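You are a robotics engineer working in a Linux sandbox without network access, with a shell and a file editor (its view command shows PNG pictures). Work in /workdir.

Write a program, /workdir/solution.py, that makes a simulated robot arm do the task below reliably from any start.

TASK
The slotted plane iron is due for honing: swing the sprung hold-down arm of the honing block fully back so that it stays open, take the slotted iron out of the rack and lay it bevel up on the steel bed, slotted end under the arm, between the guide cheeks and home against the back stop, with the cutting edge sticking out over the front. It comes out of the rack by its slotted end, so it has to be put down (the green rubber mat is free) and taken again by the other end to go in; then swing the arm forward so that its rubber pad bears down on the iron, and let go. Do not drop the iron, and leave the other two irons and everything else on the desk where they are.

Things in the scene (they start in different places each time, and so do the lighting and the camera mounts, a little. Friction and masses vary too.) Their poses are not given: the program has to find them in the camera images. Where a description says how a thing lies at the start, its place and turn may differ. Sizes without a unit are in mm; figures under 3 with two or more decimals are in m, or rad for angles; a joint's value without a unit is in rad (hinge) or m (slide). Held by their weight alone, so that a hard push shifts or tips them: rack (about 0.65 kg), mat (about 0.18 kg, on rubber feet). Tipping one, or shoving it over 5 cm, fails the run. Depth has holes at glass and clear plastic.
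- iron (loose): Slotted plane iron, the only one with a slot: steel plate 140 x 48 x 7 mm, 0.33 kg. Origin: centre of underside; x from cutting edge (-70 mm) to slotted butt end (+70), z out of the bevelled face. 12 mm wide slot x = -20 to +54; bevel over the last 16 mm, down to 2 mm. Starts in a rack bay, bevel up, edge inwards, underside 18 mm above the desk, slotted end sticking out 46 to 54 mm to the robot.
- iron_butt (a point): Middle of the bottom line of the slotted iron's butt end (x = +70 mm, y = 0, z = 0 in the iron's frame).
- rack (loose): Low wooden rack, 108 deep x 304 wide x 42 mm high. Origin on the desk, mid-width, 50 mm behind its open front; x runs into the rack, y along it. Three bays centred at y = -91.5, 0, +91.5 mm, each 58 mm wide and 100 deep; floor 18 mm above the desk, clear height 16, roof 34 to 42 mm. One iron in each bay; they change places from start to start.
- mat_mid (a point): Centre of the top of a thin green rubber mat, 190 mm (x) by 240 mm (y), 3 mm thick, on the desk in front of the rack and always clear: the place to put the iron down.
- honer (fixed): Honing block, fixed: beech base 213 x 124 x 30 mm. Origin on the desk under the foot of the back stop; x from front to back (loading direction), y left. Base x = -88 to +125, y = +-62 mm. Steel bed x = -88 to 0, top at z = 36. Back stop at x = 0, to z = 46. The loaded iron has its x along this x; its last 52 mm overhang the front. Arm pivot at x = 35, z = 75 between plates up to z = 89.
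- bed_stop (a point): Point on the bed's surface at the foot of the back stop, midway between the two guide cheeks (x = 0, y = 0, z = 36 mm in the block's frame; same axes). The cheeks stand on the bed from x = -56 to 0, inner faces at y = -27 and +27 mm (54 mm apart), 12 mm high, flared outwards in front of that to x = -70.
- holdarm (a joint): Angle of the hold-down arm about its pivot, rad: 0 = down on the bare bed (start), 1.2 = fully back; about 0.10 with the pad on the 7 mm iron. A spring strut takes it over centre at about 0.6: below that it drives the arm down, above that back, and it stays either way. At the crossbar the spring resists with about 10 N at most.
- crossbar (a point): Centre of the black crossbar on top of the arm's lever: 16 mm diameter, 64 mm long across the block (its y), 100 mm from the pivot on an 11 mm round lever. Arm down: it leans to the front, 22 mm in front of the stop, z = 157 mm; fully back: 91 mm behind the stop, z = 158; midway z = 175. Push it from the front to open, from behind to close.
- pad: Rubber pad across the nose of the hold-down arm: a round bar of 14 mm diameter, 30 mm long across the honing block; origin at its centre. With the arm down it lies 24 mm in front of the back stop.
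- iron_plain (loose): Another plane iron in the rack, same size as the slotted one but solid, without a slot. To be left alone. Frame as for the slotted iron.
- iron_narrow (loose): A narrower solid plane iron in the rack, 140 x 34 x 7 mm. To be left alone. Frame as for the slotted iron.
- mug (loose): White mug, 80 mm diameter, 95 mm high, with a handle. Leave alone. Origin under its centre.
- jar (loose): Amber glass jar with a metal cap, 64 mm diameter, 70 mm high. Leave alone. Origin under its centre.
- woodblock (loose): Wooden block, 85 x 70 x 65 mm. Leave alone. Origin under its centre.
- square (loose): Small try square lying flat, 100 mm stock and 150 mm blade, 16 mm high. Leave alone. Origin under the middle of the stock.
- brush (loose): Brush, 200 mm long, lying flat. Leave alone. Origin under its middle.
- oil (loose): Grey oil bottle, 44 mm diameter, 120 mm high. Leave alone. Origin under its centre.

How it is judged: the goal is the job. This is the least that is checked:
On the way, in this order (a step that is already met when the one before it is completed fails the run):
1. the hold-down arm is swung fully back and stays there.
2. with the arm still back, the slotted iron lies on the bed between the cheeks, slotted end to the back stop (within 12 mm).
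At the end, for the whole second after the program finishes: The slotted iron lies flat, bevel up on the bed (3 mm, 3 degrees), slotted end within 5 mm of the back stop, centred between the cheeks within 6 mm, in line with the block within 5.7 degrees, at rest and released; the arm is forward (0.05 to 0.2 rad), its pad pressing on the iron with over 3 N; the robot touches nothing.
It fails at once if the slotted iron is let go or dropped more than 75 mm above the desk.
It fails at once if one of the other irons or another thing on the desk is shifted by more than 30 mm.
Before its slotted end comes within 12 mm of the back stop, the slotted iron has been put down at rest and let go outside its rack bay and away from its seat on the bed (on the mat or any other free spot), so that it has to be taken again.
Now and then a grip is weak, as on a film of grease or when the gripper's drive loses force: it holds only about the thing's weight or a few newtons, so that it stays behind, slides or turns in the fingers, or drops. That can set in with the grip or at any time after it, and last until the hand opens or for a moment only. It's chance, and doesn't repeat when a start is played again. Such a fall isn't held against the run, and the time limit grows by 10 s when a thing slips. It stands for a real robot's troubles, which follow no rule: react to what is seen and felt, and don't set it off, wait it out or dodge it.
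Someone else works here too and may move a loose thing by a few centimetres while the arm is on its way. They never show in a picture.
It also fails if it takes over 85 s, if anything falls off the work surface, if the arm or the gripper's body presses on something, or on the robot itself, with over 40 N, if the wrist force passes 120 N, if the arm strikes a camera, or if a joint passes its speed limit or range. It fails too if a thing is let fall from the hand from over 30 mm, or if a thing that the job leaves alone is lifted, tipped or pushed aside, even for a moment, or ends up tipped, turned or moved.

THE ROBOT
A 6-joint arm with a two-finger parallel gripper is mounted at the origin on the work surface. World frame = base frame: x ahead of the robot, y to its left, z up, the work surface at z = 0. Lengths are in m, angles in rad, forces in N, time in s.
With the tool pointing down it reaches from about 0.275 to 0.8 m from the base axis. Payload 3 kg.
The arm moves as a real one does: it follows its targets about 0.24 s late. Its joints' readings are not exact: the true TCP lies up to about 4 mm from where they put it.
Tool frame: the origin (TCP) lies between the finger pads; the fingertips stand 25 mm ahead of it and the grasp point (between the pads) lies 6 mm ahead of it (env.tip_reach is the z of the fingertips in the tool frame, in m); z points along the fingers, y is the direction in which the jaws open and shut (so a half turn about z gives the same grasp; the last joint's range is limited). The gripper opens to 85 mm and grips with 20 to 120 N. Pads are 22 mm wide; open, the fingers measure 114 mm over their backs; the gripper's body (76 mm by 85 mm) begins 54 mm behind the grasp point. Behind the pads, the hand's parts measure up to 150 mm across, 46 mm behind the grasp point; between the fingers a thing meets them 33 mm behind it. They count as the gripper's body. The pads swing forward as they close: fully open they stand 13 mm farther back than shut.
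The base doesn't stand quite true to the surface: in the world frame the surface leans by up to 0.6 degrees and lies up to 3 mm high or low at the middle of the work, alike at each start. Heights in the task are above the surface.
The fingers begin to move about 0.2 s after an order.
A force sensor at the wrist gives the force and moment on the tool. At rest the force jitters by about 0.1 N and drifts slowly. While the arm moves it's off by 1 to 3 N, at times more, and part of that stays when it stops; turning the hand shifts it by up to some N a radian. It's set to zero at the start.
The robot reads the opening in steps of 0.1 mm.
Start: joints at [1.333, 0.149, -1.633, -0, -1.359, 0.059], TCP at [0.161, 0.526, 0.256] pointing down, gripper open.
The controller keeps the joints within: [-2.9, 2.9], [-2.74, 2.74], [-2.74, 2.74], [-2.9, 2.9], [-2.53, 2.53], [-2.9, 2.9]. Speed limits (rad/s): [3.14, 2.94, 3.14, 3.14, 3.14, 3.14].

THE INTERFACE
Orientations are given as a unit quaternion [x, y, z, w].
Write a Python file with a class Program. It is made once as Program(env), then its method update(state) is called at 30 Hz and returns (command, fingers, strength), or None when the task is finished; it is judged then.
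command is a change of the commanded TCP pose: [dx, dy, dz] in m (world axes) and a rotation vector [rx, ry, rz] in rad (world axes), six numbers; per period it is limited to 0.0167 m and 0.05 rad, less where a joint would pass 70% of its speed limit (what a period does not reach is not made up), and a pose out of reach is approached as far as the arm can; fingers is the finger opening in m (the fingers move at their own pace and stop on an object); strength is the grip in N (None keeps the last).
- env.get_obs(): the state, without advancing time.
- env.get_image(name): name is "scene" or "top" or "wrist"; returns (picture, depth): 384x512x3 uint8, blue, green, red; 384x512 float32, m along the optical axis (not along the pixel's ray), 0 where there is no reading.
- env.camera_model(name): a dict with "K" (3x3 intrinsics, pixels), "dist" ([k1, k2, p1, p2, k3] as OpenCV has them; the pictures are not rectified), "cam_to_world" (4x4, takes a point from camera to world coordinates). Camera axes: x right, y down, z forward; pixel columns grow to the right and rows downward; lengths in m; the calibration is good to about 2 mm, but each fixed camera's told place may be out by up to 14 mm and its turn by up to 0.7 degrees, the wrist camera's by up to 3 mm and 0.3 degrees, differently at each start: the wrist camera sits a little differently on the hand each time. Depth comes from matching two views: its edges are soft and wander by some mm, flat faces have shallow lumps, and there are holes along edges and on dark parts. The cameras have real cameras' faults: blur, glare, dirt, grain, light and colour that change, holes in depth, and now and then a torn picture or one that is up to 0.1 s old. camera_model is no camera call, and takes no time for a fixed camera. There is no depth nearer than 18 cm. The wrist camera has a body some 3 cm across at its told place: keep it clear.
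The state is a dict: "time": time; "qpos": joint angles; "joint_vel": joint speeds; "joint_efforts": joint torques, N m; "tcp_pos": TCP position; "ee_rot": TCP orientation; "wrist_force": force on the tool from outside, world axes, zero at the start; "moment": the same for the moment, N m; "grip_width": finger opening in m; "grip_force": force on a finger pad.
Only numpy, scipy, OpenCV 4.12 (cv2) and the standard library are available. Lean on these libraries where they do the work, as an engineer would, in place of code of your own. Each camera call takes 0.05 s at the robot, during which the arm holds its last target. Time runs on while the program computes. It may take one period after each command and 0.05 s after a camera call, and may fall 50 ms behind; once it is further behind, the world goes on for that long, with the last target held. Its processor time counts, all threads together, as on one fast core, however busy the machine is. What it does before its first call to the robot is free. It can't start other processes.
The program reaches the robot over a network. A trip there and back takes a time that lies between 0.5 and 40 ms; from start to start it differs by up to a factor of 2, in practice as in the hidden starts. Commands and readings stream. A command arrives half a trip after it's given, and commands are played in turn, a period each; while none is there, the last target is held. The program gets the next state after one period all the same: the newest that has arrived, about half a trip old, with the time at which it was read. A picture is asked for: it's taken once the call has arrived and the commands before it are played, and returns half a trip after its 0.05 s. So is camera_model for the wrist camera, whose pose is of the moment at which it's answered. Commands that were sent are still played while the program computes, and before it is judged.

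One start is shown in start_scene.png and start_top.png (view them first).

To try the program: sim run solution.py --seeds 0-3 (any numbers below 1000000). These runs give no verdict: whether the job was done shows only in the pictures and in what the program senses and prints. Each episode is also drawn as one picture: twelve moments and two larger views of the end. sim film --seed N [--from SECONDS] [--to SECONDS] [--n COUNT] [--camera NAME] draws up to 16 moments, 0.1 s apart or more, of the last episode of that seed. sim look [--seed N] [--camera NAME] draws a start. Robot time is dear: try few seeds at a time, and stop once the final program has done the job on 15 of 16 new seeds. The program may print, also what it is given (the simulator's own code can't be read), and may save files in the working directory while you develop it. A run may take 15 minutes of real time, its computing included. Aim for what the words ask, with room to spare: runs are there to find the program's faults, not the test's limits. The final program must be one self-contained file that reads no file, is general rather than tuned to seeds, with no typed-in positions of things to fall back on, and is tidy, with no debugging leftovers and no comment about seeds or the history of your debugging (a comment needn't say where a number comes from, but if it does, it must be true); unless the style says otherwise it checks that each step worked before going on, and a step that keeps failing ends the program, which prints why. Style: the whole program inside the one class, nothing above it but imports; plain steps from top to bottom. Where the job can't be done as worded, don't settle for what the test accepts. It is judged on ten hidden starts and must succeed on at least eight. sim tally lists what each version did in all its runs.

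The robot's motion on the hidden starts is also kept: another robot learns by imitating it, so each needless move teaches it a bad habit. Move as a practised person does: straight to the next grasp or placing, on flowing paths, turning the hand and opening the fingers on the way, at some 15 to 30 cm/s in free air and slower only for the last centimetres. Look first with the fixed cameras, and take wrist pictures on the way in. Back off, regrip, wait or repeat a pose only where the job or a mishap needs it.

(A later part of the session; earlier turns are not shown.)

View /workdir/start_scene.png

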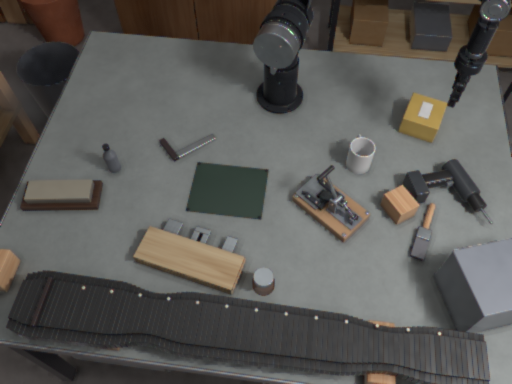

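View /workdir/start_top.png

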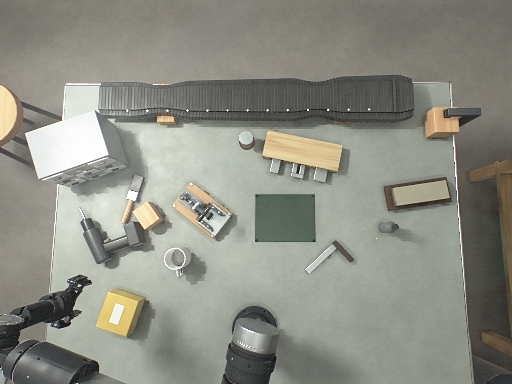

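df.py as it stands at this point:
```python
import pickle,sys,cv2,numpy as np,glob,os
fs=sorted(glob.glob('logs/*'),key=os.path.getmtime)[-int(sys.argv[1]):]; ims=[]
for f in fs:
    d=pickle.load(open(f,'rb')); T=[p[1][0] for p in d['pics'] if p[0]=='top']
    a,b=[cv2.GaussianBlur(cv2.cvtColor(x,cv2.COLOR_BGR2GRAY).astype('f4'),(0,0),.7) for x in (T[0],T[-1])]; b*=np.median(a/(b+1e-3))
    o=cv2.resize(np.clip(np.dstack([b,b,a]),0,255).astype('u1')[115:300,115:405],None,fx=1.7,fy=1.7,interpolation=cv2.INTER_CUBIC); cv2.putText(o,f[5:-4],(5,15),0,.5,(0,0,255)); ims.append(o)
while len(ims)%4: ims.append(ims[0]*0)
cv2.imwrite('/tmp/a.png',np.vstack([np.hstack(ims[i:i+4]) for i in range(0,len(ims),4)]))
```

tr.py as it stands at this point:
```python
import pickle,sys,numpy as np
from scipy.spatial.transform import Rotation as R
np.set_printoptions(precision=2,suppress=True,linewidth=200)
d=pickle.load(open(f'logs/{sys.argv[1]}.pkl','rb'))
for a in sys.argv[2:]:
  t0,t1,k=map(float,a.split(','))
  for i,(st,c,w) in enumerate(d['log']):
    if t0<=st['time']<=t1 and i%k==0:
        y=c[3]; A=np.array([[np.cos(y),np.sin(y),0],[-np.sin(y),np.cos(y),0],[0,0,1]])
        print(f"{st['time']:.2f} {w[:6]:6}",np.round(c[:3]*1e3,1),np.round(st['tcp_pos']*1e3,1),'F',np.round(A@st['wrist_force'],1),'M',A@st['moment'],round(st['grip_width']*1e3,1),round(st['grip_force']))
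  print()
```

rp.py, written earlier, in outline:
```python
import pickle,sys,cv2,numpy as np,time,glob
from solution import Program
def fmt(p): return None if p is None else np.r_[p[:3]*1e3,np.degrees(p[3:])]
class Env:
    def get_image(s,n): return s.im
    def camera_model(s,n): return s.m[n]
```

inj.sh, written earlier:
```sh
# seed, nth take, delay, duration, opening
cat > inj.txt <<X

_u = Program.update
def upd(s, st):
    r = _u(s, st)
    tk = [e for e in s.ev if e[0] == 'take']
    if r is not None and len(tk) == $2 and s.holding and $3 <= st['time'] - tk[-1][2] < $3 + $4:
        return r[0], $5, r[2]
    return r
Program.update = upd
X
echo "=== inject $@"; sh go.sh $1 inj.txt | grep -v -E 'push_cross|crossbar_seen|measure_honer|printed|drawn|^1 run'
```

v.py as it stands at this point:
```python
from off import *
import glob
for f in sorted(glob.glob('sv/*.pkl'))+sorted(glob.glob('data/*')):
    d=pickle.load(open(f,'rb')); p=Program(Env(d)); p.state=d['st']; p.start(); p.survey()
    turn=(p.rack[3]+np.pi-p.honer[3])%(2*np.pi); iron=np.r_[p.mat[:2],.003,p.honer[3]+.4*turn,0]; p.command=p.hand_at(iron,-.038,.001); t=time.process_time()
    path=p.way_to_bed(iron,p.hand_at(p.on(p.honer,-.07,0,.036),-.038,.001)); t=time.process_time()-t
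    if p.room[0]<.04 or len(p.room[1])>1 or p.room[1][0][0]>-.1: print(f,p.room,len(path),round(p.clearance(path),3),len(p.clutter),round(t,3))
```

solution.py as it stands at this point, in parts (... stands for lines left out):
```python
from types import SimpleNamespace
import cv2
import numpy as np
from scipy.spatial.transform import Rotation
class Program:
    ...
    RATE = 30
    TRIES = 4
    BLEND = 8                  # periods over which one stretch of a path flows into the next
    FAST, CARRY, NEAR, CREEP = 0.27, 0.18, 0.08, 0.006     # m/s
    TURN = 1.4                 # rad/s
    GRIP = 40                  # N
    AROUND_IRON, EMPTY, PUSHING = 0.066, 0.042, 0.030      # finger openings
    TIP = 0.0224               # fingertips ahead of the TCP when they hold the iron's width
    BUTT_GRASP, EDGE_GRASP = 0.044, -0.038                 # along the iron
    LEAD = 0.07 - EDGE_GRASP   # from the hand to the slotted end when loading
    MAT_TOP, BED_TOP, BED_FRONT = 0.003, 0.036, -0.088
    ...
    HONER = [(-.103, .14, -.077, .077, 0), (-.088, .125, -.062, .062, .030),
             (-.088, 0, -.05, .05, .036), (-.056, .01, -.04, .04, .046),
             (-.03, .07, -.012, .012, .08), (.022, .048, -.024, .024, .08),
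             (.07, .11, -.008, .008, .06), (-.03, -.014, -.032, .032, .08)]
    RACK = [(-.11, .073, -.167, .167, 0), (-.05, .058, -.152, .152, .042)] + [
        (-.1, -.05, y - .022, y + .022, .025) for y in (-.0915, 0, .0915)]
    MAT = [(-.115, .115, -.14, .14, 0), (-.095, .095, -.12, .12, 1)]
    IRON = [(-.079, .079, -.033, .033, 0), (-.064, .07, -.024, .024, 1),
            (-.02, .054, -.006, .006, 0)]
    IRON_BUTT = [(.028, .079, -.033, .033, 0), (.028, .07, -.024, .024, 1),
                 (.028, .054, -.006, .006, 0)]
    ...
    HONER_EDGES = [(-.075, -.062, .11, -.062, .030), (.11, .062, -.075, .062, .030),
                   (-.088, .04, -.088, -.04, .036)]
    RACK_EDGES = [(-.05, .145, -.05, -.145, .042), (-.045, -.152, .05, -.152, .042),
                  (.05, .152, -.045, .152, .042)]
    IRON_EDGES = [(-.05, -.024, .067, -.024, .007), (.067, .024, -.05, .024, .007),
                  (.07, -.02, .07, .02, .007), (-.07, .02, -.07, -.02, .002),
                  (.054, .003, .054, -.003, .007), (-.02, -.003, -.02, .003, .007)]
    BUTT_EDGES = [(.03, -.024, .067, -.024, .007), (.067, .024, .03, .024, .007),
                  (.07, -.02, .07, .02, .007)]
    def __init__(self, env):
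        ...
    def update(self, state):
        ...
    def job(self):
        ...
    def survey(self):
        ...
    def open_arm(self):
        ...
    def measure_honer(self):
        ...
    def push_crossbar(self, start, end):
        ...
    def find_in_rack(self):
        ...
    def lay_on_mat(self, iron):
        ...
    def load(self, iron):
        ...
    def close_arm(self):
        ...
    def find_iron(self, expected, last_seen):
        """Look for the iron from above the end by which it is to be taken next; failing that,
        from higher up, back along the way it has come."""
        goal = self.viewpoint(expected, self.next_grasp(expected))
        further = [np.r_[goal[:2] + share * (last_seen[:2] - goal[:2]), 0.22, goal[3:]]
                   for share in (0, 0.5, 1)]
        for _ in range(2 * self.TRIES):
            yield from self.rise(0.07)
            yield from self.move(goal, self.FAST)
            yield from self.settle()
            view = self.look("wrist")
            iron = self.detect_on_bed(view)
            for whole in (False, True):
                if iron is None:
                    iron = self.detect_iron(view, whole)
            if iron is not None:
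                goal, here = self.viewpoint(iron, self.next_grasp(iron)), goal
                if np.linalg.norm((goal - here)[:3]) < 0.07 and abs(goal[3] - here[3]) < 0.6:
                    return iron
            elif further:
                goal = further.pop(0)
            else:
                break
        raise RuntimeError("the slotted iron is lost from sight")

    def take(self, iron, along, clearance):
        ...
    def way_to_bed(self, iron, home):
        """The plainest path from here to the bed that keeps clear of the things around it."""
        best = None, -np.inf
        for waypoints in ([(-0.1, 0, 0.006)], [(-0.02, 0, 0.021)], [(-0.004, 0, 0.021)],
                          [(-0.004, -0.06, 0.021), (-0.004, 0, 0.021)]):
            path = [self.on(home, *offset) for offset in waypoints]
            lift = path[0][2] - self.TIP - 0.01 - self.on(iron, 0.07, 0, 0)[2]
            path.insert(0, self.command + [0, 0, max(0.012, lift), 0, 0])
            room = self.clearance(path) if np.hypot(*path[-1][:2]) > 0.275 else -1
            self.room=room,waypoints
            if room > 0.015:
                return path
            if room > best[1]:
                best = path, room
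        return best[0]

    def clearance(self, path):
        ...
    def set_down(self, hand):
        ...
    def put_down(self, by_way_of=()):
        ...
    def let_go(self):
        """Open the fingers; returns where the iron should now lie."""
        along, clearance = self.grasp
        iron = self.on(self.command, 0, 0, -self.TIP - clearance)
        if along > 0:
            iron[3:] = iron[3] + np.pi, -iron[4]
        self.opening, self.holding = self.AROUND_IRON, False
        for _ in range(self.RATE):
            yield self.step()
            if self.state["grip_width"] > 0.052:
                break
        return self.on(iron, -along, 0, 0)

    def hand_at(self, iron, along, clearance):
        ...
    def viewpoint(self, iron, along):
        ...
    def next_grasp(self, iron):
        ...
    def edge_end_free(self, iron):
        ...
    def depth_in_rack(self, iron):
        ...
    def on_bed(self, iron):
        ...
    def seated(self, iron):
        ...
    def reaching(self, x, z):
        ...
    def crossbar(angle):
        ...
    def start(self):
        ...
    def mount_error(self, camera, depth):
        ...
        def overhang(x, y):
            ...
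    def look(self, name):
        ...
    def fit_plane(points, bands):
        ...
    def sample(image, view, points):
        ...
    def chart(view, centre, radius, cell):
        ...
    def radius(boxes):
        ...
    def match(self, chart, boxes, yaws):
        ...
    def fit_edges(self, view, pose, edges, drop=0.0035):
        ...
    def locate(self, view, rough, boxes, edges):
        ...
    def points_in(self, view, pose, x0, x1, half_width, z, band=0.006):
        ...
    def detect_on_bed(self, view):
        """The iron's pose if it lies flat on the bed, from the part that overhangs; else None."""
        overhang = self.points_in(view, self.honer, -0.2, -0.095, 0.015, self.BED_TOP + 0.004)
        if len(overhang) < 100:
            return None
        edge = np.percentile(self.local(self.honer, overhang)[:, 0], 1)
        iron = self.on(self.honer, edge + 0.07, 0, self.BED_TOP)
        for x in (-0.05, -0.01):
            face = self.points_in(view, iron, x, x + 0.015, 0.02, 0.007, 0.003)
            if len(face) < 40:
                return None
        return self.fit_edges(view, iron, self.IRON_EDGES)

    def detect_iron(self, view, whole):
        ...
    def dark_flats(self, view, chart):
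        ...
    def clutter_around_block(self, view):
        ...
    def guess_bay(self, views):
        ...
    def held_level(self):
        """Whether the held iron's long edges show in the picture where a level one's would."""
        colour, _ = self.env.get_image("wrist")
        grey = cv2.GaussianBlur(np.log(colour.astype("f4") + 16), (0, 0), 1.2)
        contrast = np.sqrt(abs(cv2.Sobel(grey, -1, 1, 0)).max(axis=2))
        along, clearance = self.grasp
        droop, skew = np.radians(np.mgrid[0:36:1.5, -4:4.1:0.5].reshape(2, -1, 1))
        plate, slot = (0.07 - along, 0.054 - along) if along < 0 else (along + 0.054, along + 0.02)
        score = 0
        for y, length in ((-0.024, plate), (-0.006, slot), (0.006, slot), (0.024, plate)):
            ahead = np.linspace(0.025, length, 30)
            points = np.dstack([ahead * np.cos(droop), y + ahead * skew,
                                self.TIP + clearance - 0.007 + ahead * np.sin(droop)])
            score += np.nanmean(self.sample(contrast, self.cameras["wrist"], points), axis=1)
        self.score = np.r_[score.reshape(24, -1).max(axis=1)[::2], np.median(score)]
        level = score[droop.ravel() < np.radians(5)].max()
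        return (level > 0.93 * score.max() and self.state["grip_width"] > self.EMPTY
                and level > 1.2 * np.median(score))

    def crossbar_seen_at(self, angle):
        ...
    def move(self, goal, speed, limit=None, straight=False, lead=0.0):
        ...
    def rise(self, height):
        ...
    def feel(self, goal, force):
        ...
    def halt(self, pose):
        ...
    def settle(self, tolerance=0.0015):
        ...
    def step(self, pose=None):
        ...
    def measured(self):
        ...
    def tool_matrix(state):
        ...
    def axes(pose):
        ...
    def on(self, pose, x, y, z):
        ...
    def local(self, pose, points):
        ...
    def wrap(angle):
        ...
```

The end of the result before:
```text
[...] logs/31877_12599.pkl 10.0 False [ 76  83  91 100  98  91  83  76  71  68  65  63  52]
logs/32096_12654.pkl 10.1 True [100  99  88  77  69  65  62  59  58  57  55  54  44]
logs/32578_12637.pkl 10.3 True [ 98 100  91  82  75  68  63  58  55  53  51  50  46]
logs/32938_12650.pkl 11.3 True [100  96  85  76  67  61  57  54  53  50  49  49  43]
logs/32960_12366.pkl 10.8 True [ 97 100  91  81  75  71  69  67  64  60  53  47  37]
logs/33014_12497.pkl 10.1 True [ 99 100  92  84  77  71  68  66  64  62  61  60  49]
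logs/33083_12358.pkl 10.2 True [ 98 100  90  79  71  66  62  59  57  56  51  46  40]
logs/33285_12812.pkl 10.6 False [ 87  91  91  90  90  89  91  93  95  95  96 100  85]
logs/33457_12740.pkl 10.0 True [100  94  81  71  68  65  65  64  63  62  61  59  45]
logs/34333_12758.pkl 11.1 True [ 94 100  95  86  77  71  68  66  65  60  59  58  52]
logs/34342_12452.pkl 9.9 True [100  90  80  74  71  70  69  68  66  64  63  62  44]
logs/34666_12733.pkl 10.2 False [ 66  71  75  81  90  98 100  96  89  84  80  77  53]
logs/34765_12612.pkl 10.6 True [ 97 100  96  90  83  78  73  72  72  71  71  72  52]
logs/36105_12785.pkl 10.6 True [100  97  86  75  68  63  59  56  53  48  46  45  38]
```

```bash
cd /workdir; sed -i 's/self.clearance(path) if np.hypot/self.clearance(path + [home]) if np.hypot/; s/level > 1.2 \* np.median/level > 1.35 * np.median/' solution.py; sed -i 's/p.clearance(path),3)/p.clearance(path+[p.hand_at(p.on(p.honer,-.07,0,.036),-.038,.001)]),3)/' v.py;  OMP_NUM_THREADS=1 python3 v.py
cat > inj2.txt <<'E'

_u = Program.update
def upd(s, st):
    r = _u(s, st)
    tk = [e for e in s.ev if e[0] == 'take']
    if r is not None and len(tk) == NTH and s.holding and st['time'] - tk[-1][2] < DUR:
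        return r[0], 0.0485, r[2]
    return r
Program.update = upd
E
sh inj.sh 137 9 0 0 0;  sh inj.sh 100 9 0 0 0; sh inj.sh 102 1 0 1.0 0.0482; sh inj.sh 106 2 0.0 0.5 0.0482; python3 df.py 4
```

View /tmp/a.png

```text
sv/s100.pkl (np.float64(0.021748542147529547), [(-0.1, 0, 0.006)]) 2 0.022 1441 0.003
sv/s125.pkl (np.float64(0.04037076126992558), [(-0.02, 0, 0.021)]) 2 0.04 3842 0.011
sv/s128.pkl (np.float64(0.03925231338114857), [(-0.02, 0, 0.021)]) 2 0.039 1085 0.003
sv/s137.pkl (np.float64(0.010541679947055016), [(-0.004, -0.06, 0.021), (-0.004, 0, 0.021)]) 3 0.011 1455 0.014
=== inject 137 9 0 0 0
seed 137: ran (32.03 s, 0.11 s of it while the program computed)
  peaks (forces smoothed over 0.04 s; joint_speed as a share of its limit): {'wrist_N': 26.24, 'joint_speed': 0.5}
      6.4-  7.2 find_in_rack [521.4, -315.6, 19.2, 122.2, 0.0] rack [535.7, -339.1, 0.7, -57.8, 0.0]
      7.2-  8.7 take True [498.2, -278.5, 41.2, -57.7, 0.1] w 46.4 f 44
     10.4- 10.4 held_level True [98, 100, 91, 81, 75, 71, 69, 66, 63, 61, 60, 59, 47]
      7.2- 13.1 lay_on_mat [419.2, -115.9, 5.0, 70.5, -0.0] F18 
     13.1- 16.3 find_iron [421.3, -108.8, 3.5, 69.0, 0.0] F3 inhoner [-258.8 -291.4    7. ]
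     16.3- 17.9 take True [408.1, -144.0, 28.0, 69.0, 0.1] w 46.3 f 41
     20.8- 20.8 held_level True [95, 100, 95, 93, 91, 87, 82, 77, 74, 74, 74, 73, 62]
     16.3- 23.6 load [403.8, 238.7, 35.0, 36.0, 0.0] F26 (np.float64(0.010541679947054974), [(-0.004, -0.06, 0.021), (-0.004, 0, 0.021)])
       no iron {} (True,) 0.35539567470550537
       no iron {} (True,) 0.367625892162323
       no iron {} (True,) 0.39208632707595825
       no iron {} (True,) 0.5231214165687561
    STOPPED the slotted iron is lost from sight
    log 31708_12699
=== inject 100 9 0 0 0
seed 100: ran (32.57 s, 0.12 s of it while the program computed)
  peaks (forces smoothed over 0.04 s; joint_speed as a share of its limit): {'wrist_N': 25.72, 'joint_speed': 0.53}
      6.6-  7.3 find_in_rack [588.9, -304.6, 17.3, 153.6, 0.0] rack [653.0, -234.6, -1.7, -26.4, 0.0]
      7.3-  8.9 take True [549.5, -285.2, 39.2, -26.4, 0.1] w 46.8 f 33
     10.6- 10.6 held_level True [98, 100, 96, 91, 84, 78, 74, 72, 72, 72, 72, 73, 52]
      7.3- 13.3 lay_on_mat [424.4, -118.6, 4.0, 79.0, -0.0] F15 
     13.3- 16.6 find_iron [425.2, -114.5, 1.6, 78.5, 0.0] F3 inhoner [-192.4 -283.     6.6]
     16.6- 18.2 take True [418.1, -151.5, 26.1, 78.5, 0.1] w 46.8 f 30
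     20.6- 20.6 held_level True [100, 97, 86, 74, 63, 58, 55, 54, 53, 54, 53, 48, 40]
     16.6- 24.5 load [394.9, 193.0, 33.3, 29.3, 0.0] F26 (np.float64(0.02174854214752952), [(-0.1, 0, 0.006)])
       on bed [-69.2, 0.5, 36.0] 0.2
     24.5- 25.7 find_iron [393.9, 193.0, 31.0, 29.5, 0.0] F4 inhoner [-69.2   0.5  36. ]
     25.7- 29.7 close_arm None F10 
       on bed [-69.2, 0.2, 36.0] 0.2
    Done: the iron is clamped on the bed.
    log 34765_12612
=== inject 102 1 0 1.0 0.0482
seed 102: ran (38.52 s, 0.11 s of it while the program computed)
  peaks (forces smoothed over 0.04 s; joint_speed as a share of its limit): {'wrist_N': 25.24, 'joint_speed': 0.52}
      6.6-  7.4 find_in_rack [593.1, -294.3, 17.3, 153.5, 0.0] rack [658.8, -224.2, -1.7, -26.5, 0.0]
      7.4-  8.9 take True [554.0, -274.6, 39.2, -26.5, 0.1] w 46.6 f 44
    The iron slipped or met something; it will be taken afresh.
     10.4- 10.8 put_down [498.1, -238.5, 31.9, 153.3, 0.1] 
      7.4- 10.8 lay_on_mat [498.1, -238.5, 31.9, 153.3, 0.1] F8 
     10.8- 13.3 find_iron [593.5, -294.8, 17.4, 153.5, 0.0] inhoner [-245.8 -489.3   22.3]
     13.3- 14.8 take True [554.1, -275.8, 39.4, -26.6, 0.1] w 46.6 f 44
     16.5- 16.5 held_level True [95, 100, 95, 86, 78, 72, 67, 63, 60, 56, 51, 50, 39]
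     13.3- 19.1 lay_on_mat [416.7, -120.9, 4.1, 83.5, -0.0] F14 
     19.1- 22.3 find_iron [418.3, -115.9, 1.8, 84.1, 0.0] F3 inhoner [-278.8 -241.     6.6]
     22.3- 23.9 take True [414.7, -153.4, 26.3, 84.1, 0.1] w 46.6 f 39
     26.3- 26.3 held_level True [91, 100, 93, 81, 71, 65, 60, 57, 55, 53, 52, 51, 42]
     22.3- 30.4 load [442.5, 203.5, 33.1, 36.9, 0.0] F25 (np.float64(0.07445532940211652), [(-0.1, 0, 0.006)])
       on bed [-68.8, 0.2, 36.0] 0.1
     30.4- 31.7 find_iron [441.6, 203.1, 31.2, 36.9, 0.0] F12 inhoner [-68.8   0.2  36. ]
     31.7- 35.6 close_arm None F10 
       on bed [-68.4, 0.5, 36.0] -0.0
    Done: the iron is clamped on the bed.
    log 33285_12812
=== inject 106 2 0.0 0.5 0.0482
seed 106: ran (48.19 s, 0.12 s of it while the program computed)
  peaks (forces smoothed over 0.04 s; joint_speed as a share of its limit): {'wrist_N': 25.5, 'joint_speed': 0.46}
      6.3-  7.1 find_in_rack [636.5, -151.3, 17.0, 172.3, 0.0] rack [666.3, -154.6, -2.2, -7.7, 0.0]
      7.1-  8.7 take True [593.2, -145.2, 39.0, -7.7, 0.1] w 46.5 f 44
     10.4- 10.4 held_level False [76, 86, 97, 100, 97, 91, 85, 80, 75, 72, 70, 68, 50]
    The iron slipped or met something; it will be taken afresh.
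     10.4- 11.7 put_down [493.1, -140.9, 8.1, 152.3, -0.0] F24 
      7.1- 11.7 lay_on_mat [493.1, -140.9, 8.1, 152.3, -0.0] F20 
     11.7- 12.9 find_iron [493.3, -140.8, 2.1, 152.0, 0.0] inhoner [-275.4 -149.4    5.5]
     12.9- 14.5 take True [454.9, -119.8, 26.6, -28.0, 0.1] w 46.5 f 40
     15.0- 15.0 held_level True [85, 97, 100, 96, 91, 84, 77, 72, 68, 65, 63, 60, 49]
    The iron slipped or met something; it will be taken afresh.
     15.4- 15.8 put_down [460.2, -139.0, 26.1, 122.7, -0.0] 
     12.9- 15.8 lay_on_mat [460.2, -139.0, 26.1, 122.7, -0.0] F25 
     15.8- 21.3 find_iron [493.8, -140.6, 2.2, 152.1, 0.0] inhoner [-274.9 -149.5    5.7]
     21.3- 22.9 take True [455.2, -119.8, 26.7, -27.9, 0.1] w 46.5 f 40
     23.4- 23.4 held_level True [87, 99, 100, 92, 84, 77, 72, 68, 65, 63, 61, 58, 45]
    The iron slipped or met something; it will be taken afresh.
     23.6- 23.9 put_down [487.6, -141.2, 20.4, 146.2, 0.0] 
     21.3- 23.9 lay_on_mat [487.6, -141.2, 20.4, 146.2, 0.0] F25 
     23.9- 25.1 find_iron [492.8, -139.5, 2.2, 150.3, 0.0] inhoner [-275.  -148.1    5.6]
     25.1- 26.6 take True [455.1, -117.3, 26.7, -29.6, 0.1] w 46.5 f 40
     27.1- 27.1 held_level True [96, 100, 93, 83, 76, 71, 67, 64, 62, 60, 59, 58, 45]
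     25.1- 29.2 lay_on_mat [419.1, -126.6, 3.8, 92.2, -0.0] F25 
     29.2- 32.4 find_iron [419.3, -122.0, 2.8, 92.1, 0.0] F5 inhoner [-321.3  -88.4    6.3]
     32.4- 34.0 take True [421.1, -159.9, 27.4, 92.1, 0.0] w 46.5 f 40
     35.8- 35.8 held_level True [96, 100, 99, 92, 86, 79, 74, 69, 67, 67, 66, 65, 54]
     32.4- 39.7 load [560.8, 105.5, 35.0, 38.8, 0.0] F26 (np.float64(0.08637964290781841), [(-0.1, 0, 0.006)])
       on bed [-68.9, 1.4, 36.0] -0.4
     39.7- 41.0 find_iron [559.6, 106.3, 32.5, 38.5, 0.0] F10 inhoner [-68.9   1.4  36. ]
     41.0- 44.8 close_arm None F11 
       on bed [-88.0, 1.9, 36.0] 0.0
       on bed [-68.1, 1.9, 36.0] 0.4
    Done: the iron is clamped on the bed.
    log 32578_12637
```

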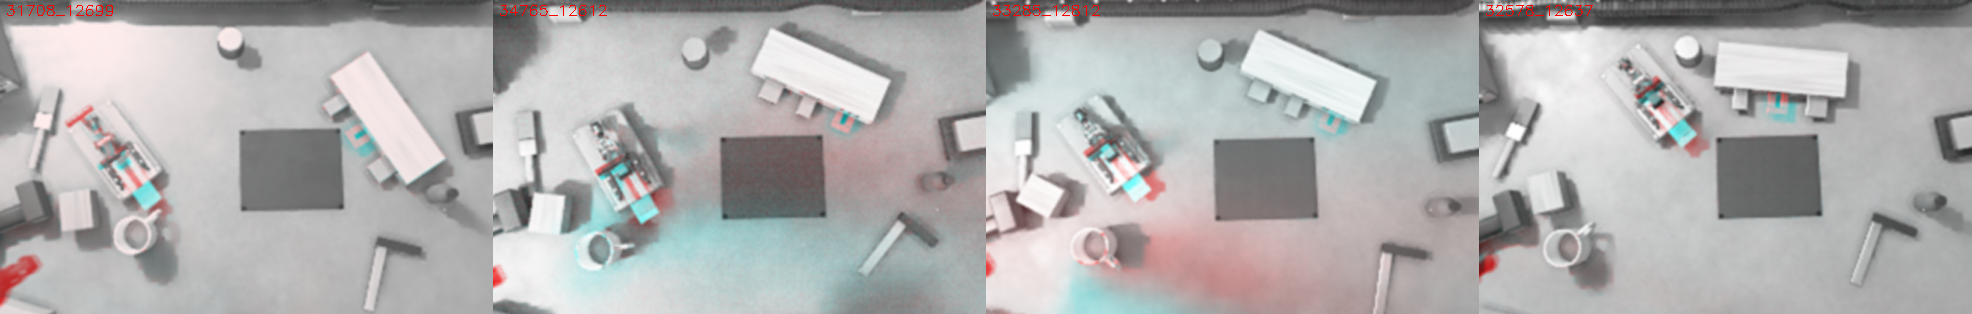

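```bash
cd /workdir; python3 tr.py 32578_12637 8.7,10.6,2; python3 tr.py 31877_12599 8.4,10.2,3; python3 - <<'E'
s=open('solution.py').read()
def rep(a,b,new):
    global s
    i=s.index(a); j=s.index(b,i); s=s[:i]+new+s[j:]
rep("        if len(overhang) < 100:","        iron = self.on(self.honer, edge",'''        outwards = np.arange(0.095, 0.2, 0.004)
        counts, _ = np.histogram(-self.local(self.honer, overhang)[:, 0], outwards)
        edge = -outwards[np.argmax(counts < 0.2 * counts[:5].mean())]
''')
s=s.replace('''        goal = self.viewpoint(expected, self.next_grasp(expected))
        further''','''        goal = self.viewpoint(expected, self.grasp[0] if self.lost else self.next_grasp(expected))
        further''')
s=s.replace('''        self.opening, self.holding = self.AROUND_IRON, False
''','''        self.lost = self.state["grip_width"] < self.EMPTY
        self.opening, self.holding = self.AROUND_IRON, False
''')
open('solution.py','w').write(s)
E
cat > v.py <<'E'
from rp import *
for f in sorted(glob.glob('logs/*')):
    d,p=load(f); o=[]
    for n,im,st,w,g in d['pics'][1:]:
        if n=='wrist' and w in('find_iron',''):
            p.env.im=im; p.state=st; b=p.detect_on_bed(p.look('wrist')); o.append('-' if b is None else '%.1f'%(p.local(p.honer,b[:3])[0]*1e3))
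    print(f,o)
E
python3 v.py
```

```text
8.76 lay_on [ 592.9 -145.4   39.4] [ 593.2 -145.2   39. ] F [ 1.3 -0.1  7.7] M [ 0.14 -0.13  0.03] 46.5 44
8.82 lay_on [ 592.9 -145.4   41. ] [ 593.2 -145.2   39. ] F [ 1.1 -0.4  7.7] M [ 0.12 -0.12  0.02] 46.5 44
8.89 lay_on [ 592.9 -145.4   43.3] [ 593.2 -145.2   39. ] F [ 1.2 -0.2  7.6] M [ 0.11 -0.12  0.02] 46.5 44
8.96 lay_on [ 591.5 -145.3   45.2] [ 593.2 -145.2   39. ] F [ 1.  -0.1  7.6] M [ 0.12 -0.13  0.02] 46.5 44
9.03 lay_on [ 588.4 -144.9   46.5] [ 593.2 -145.2   39. ] F [ 1.3 -0.2  7.7] M [ 0.12 -0.12  0.02] 46.5 44
9.09 lay_on [ 583.4 -144.3   47.3] [ 593.2 -145.2   39. ] F [ 1.3 -0.1  7.5] M [ 0.12 -0.13  0.02] 46.5 44
9.16 lay_on [ 576.6 -143.4   47.4] [ 593.  -145.2   39.2] F [ 3.8 -0.4  4.4] M [ 0.02 -0.48  0.02] 46.5 44
9.22 lay_on [ 569.4 -142.5   47.4] [ 591.  -144.8   39.6] F [ 2.7 -0.8 -3.2] M [-0.   -0.07  0.03] 46.5 43
9.29 lay_on [ 562.1 -141.6   47.4] [ 586.3 -143.9   40.5] F [ 1.7 -0.8 -3.6] M [-0.01  0.05  0.03] 46.5 43
9.36 lay_on [ 554.9 -140.8   47.4] [ 580.5 -142.8   42. ] F [ 1.8 -0.8 -4.3] M [-0.01  0.12  0.02] 46.5 43
9.43 lay_on [ 547.6 -140.    47.4] [ 573.9 -141.6   43.9] F [ 1.8 -0.8 -3.6] M [-0.01  0.11  0.03] 46.5 43
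9.49 lay_on [ 540.4 -139.3   47.4] [ 567.3 -140.4   45.6] F [ 1.9 -0.9 -1.8] M [-0.03 -0.02  0.02] 46.5 42
9.56 lay_on [ 533.1 -138.6   47.4] [ 561.6 -139.3   46.7] F [ 2.  -0.9 -1.9] M [-0.04 -0.11  0.02] 45.9 43
9.62 lay_on [ 525.8 -138.    47.4] [ 555.1 -138.    47.2] F [ 2.4 -0.5 -2.3] M [ 0.02 -0.08  0.03] 45.9 42
9.69 lay_on [ 518.6 -137.5   47.4] [ 547.9 -136.7   47.2] F [ 2.2 -0.8 -2.7] M [ 0.01 -0.05  0.03] 45.9 42
9.76 lay_on [ 511.3 -137.    47.4] [ 540.9 -135.3   47.2] F [ 2.1  0.1 -3.2] M [-0.   -0.06  0.02] 45.9 42
9.82 lay_on [ 504.  -136.6   47.4] [ 533.8 -134.    47.2] F [ 2.5 -1.3 -2.6] M [-0.22 -0.12 -0.11] 45.9 42
9.89 lay_on [ 496.9 -134.7   48.2] [ 526.7 -133.3   47.3] F [ 1.9 -1.5 -2.7] M [-0.1  -0.08 -0.03] 45.9 42
9.96 lay_on [ 489.8 -133.5   49.9] [ 519.4 -132.7   47.3] F [ 2.  -0.9 -2.8] M [ 0.   -0.06  0.03] 45.9 42
10.03 lay_on [ 482.6 -132.7   52.7] [ 512.1 -132.    47.3] F [ 2.1 -1.  -2.6] M [-0.01 -0.05  0.02] 45.9 42
10.09 lay_on [ 475.7 -132.4   56.1] [ 504.8 -131.1   47.7] F [ 2.  -0.6 -2.3] M [-0.01 -0.04  0.02] 45.9 42
10.16 lay_on [ 469.7 -131.6   58.7] [ 497.4 -130.    48.6] F [ 1.7 -0.1 -4.8] M [-0.01  0.21  0.03] 45.9 42
10.22 lay_on [ 464.8 -130.    60.2] [ 489.9 -129.2   50.2] F [ 1.4  0.3 -3.9] M [-0.01  0.13  0.02] 45.9 42
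10.29 lay_on [ 461.  -127.5   60.5] [ 483.3 -129.1   52.8] F [ 1.1  0.3 -4. ] M [0.02 0.19 0.04] 45.9 42
10.36 put_do [ 458.1 -124.6   59.7] [ 477.5 -129.3   55.8] F [ 1.8 -0.7 -3.4] M [-0.05  0.14  0.03] 45.9 42
10.49 put_do [ 456.  -122.4   57.8] [ 467.5 -127.9   59.8] F [ 1.4 -0.7 -3.4] M [-0.06  0.17  0.02] 45.9 42
10.56 put_do [ 454.7 -121.    54.7] [ 463.7 -127.2   60.5] F [ 1.8 -0.5 -3.7] M [-0.04  0.15  0.02] 45.9 42

8.47 lay_on [ 615.5 -180.3   40.7] [ 615.8 -180.1   39.5] F [-0.7  2.1  6.8] M [ 0.05  0.01 -0.02] 46.5 44
8.57 lay_on [ 615.5 -180.3   43.8] [ 615.8 -180.1   39.5] F [0.2 2.4 2.5] M [ 0.16 -0.06  0.01] 46.5 44
8.67 lay_on [ 612.8 -180.    46.5] [ 615.8 -180.1   39.5] F [0.3 2.6 2.7] M [ 0.21 -0.06  0.01] 46.5 44
8.77 lay_on [ 606.1 -179.1   47.8] [ 615.8 -180.1   39.5] F [0.2 2.6 2.7] M [ 0.19 -0.06  0.01] 46.5 44
8.87 lay_on [ 595.8 -177.7   48. ] [ 614.  -179.7   40.2] F [ 0.7  1.8 -2.9] M [ 0.05 -0.08 -0.01] 46.5 44
8.97 lay_on [ 585.  -176.3   48. ] [ 608.4 -178.8   42.5] F [ 1.6  2.1 -2.6] M [ 0.07 -0.08 -0.01] 46.5 43
9.07 lay_on [ 574.3 -174.9   48. ] [ 599.6 -177.8   45.3] F [ 0.2  2.  -2. ] M [ 0.06 -0.03 -0.02] 46.4 41
9.17 lay_on [ 563.5 -173.4   48. ] [ 590.5 -176.7   47.1] F [ 0.3  1.6 -1.5] M [ 0.06 -0.07 -0.02] 46.3 41
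9.27 lay_on [ 552.8 -171.9   48. ] [ 580.6 -175.5   47.7] F [ 1.   1.4 -2.4] M [ 0.05 -0.05 -0.02] 46.3 41
9.37 lay_on [ 542.  -170.3   48. ] [ 570.  -174.    47.8] F [ 0.6  1.9 -2.2] M [ 0.05 -0.04 -0.02] 46.3 41
9.47 lay_on [ 531.3 -168.8   48. ] [ 559.3 -172.6   47.9] F [ 0.7  2.  -2.3] M [ 0.07 -0.05 -0.01] 46.3 41
9.57 lay_on [ 519.7 -167.    48.3] [ 548.6 -171.    47.9] F [ 0.2  1.5 -2. ] M [ 0.06 -0.05 -0.02] 46.3 41
9.67 lay_on [ 505.7 -164.9   49.5] [ 537.9 -169.5   48. ] F [ 0.6  1.8 -1.9] M [ 0.06 -0.05 -0.01] 46.3 41
9.77 lay_on [ 490.6 -161.9   51.3] [ 526.6 -167.8   48.1] F [ 0.3  1.7 -1.8] M [ 0.05 -0.06 -0.02] 46.3 41
9.87 lay_on [ 479.1 -156.7   52.3] [ 513.5 -165.8   48.5] F [-0.4  1.1 -3.3] M [ 0.04  0.13 -0.02] 46.1 42
9.97 lay_on [ 471.8 -149.4   52. ] [ 499.7 -163.2   49.7] F [-0.4  0.4 -3.8] M [-0.    0.19 -0.01] 46.1 42
10.14 put_do [ 467.4 -143.4   49.7] [ 478.7 -157.8   51.7] F [-1.   1.9 -3.4] M [ 0.01  0.23 -0.03] 46.1 43

logs/31607_12599.pkl ['-', '-', '-', '-', '-', '-68.0', '-67.8']
logs/31708_12699.pkl ['-', '-69.3', '-69.4', '-67.2', '-']
logs/31877_12599.pkl ['-', '-', '-68.9', '-68.2']
logs/32096_12654.pkl ['-', '-', '-', '-69.6', '-68.6']
logs/32578_12637.pkl ['-', '-', '-', '-', '-', '-68.9', '-68.6', '-68.1']
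logs/32938_12650.pkl ['-', '-69.6', '-68.9']
logs/32960_12366.pkl ['-', '-68.8', '-67.9']
logs/33014_12497.pkl ['-', '-69.5', '-68.4']
logs/33083_12358.pkl ['-', '-', '-', '-68.4', '-67.7']
logs/33285_12812.pkl ['-', '-', '-', '-68.8', '-68.4']
logs/33457_12740.pkl ['-', '-', '-', '-69.6', '-69.5']
logs/34333_12758.pkl ['-', '-69.2', '-68.7']
logs/34342_12452.pkl ['-', '-68.6', '-68.3']
logs/34666_12733.pkl ['-', '-', '-68.4', '-68.0', '-68.3']
logs/34765_12612.pkl ['-', '-69.1', '-69.2']
logs/36105_12785.pkl ['-', '-', '-', '-69.8', '-68.7']
```

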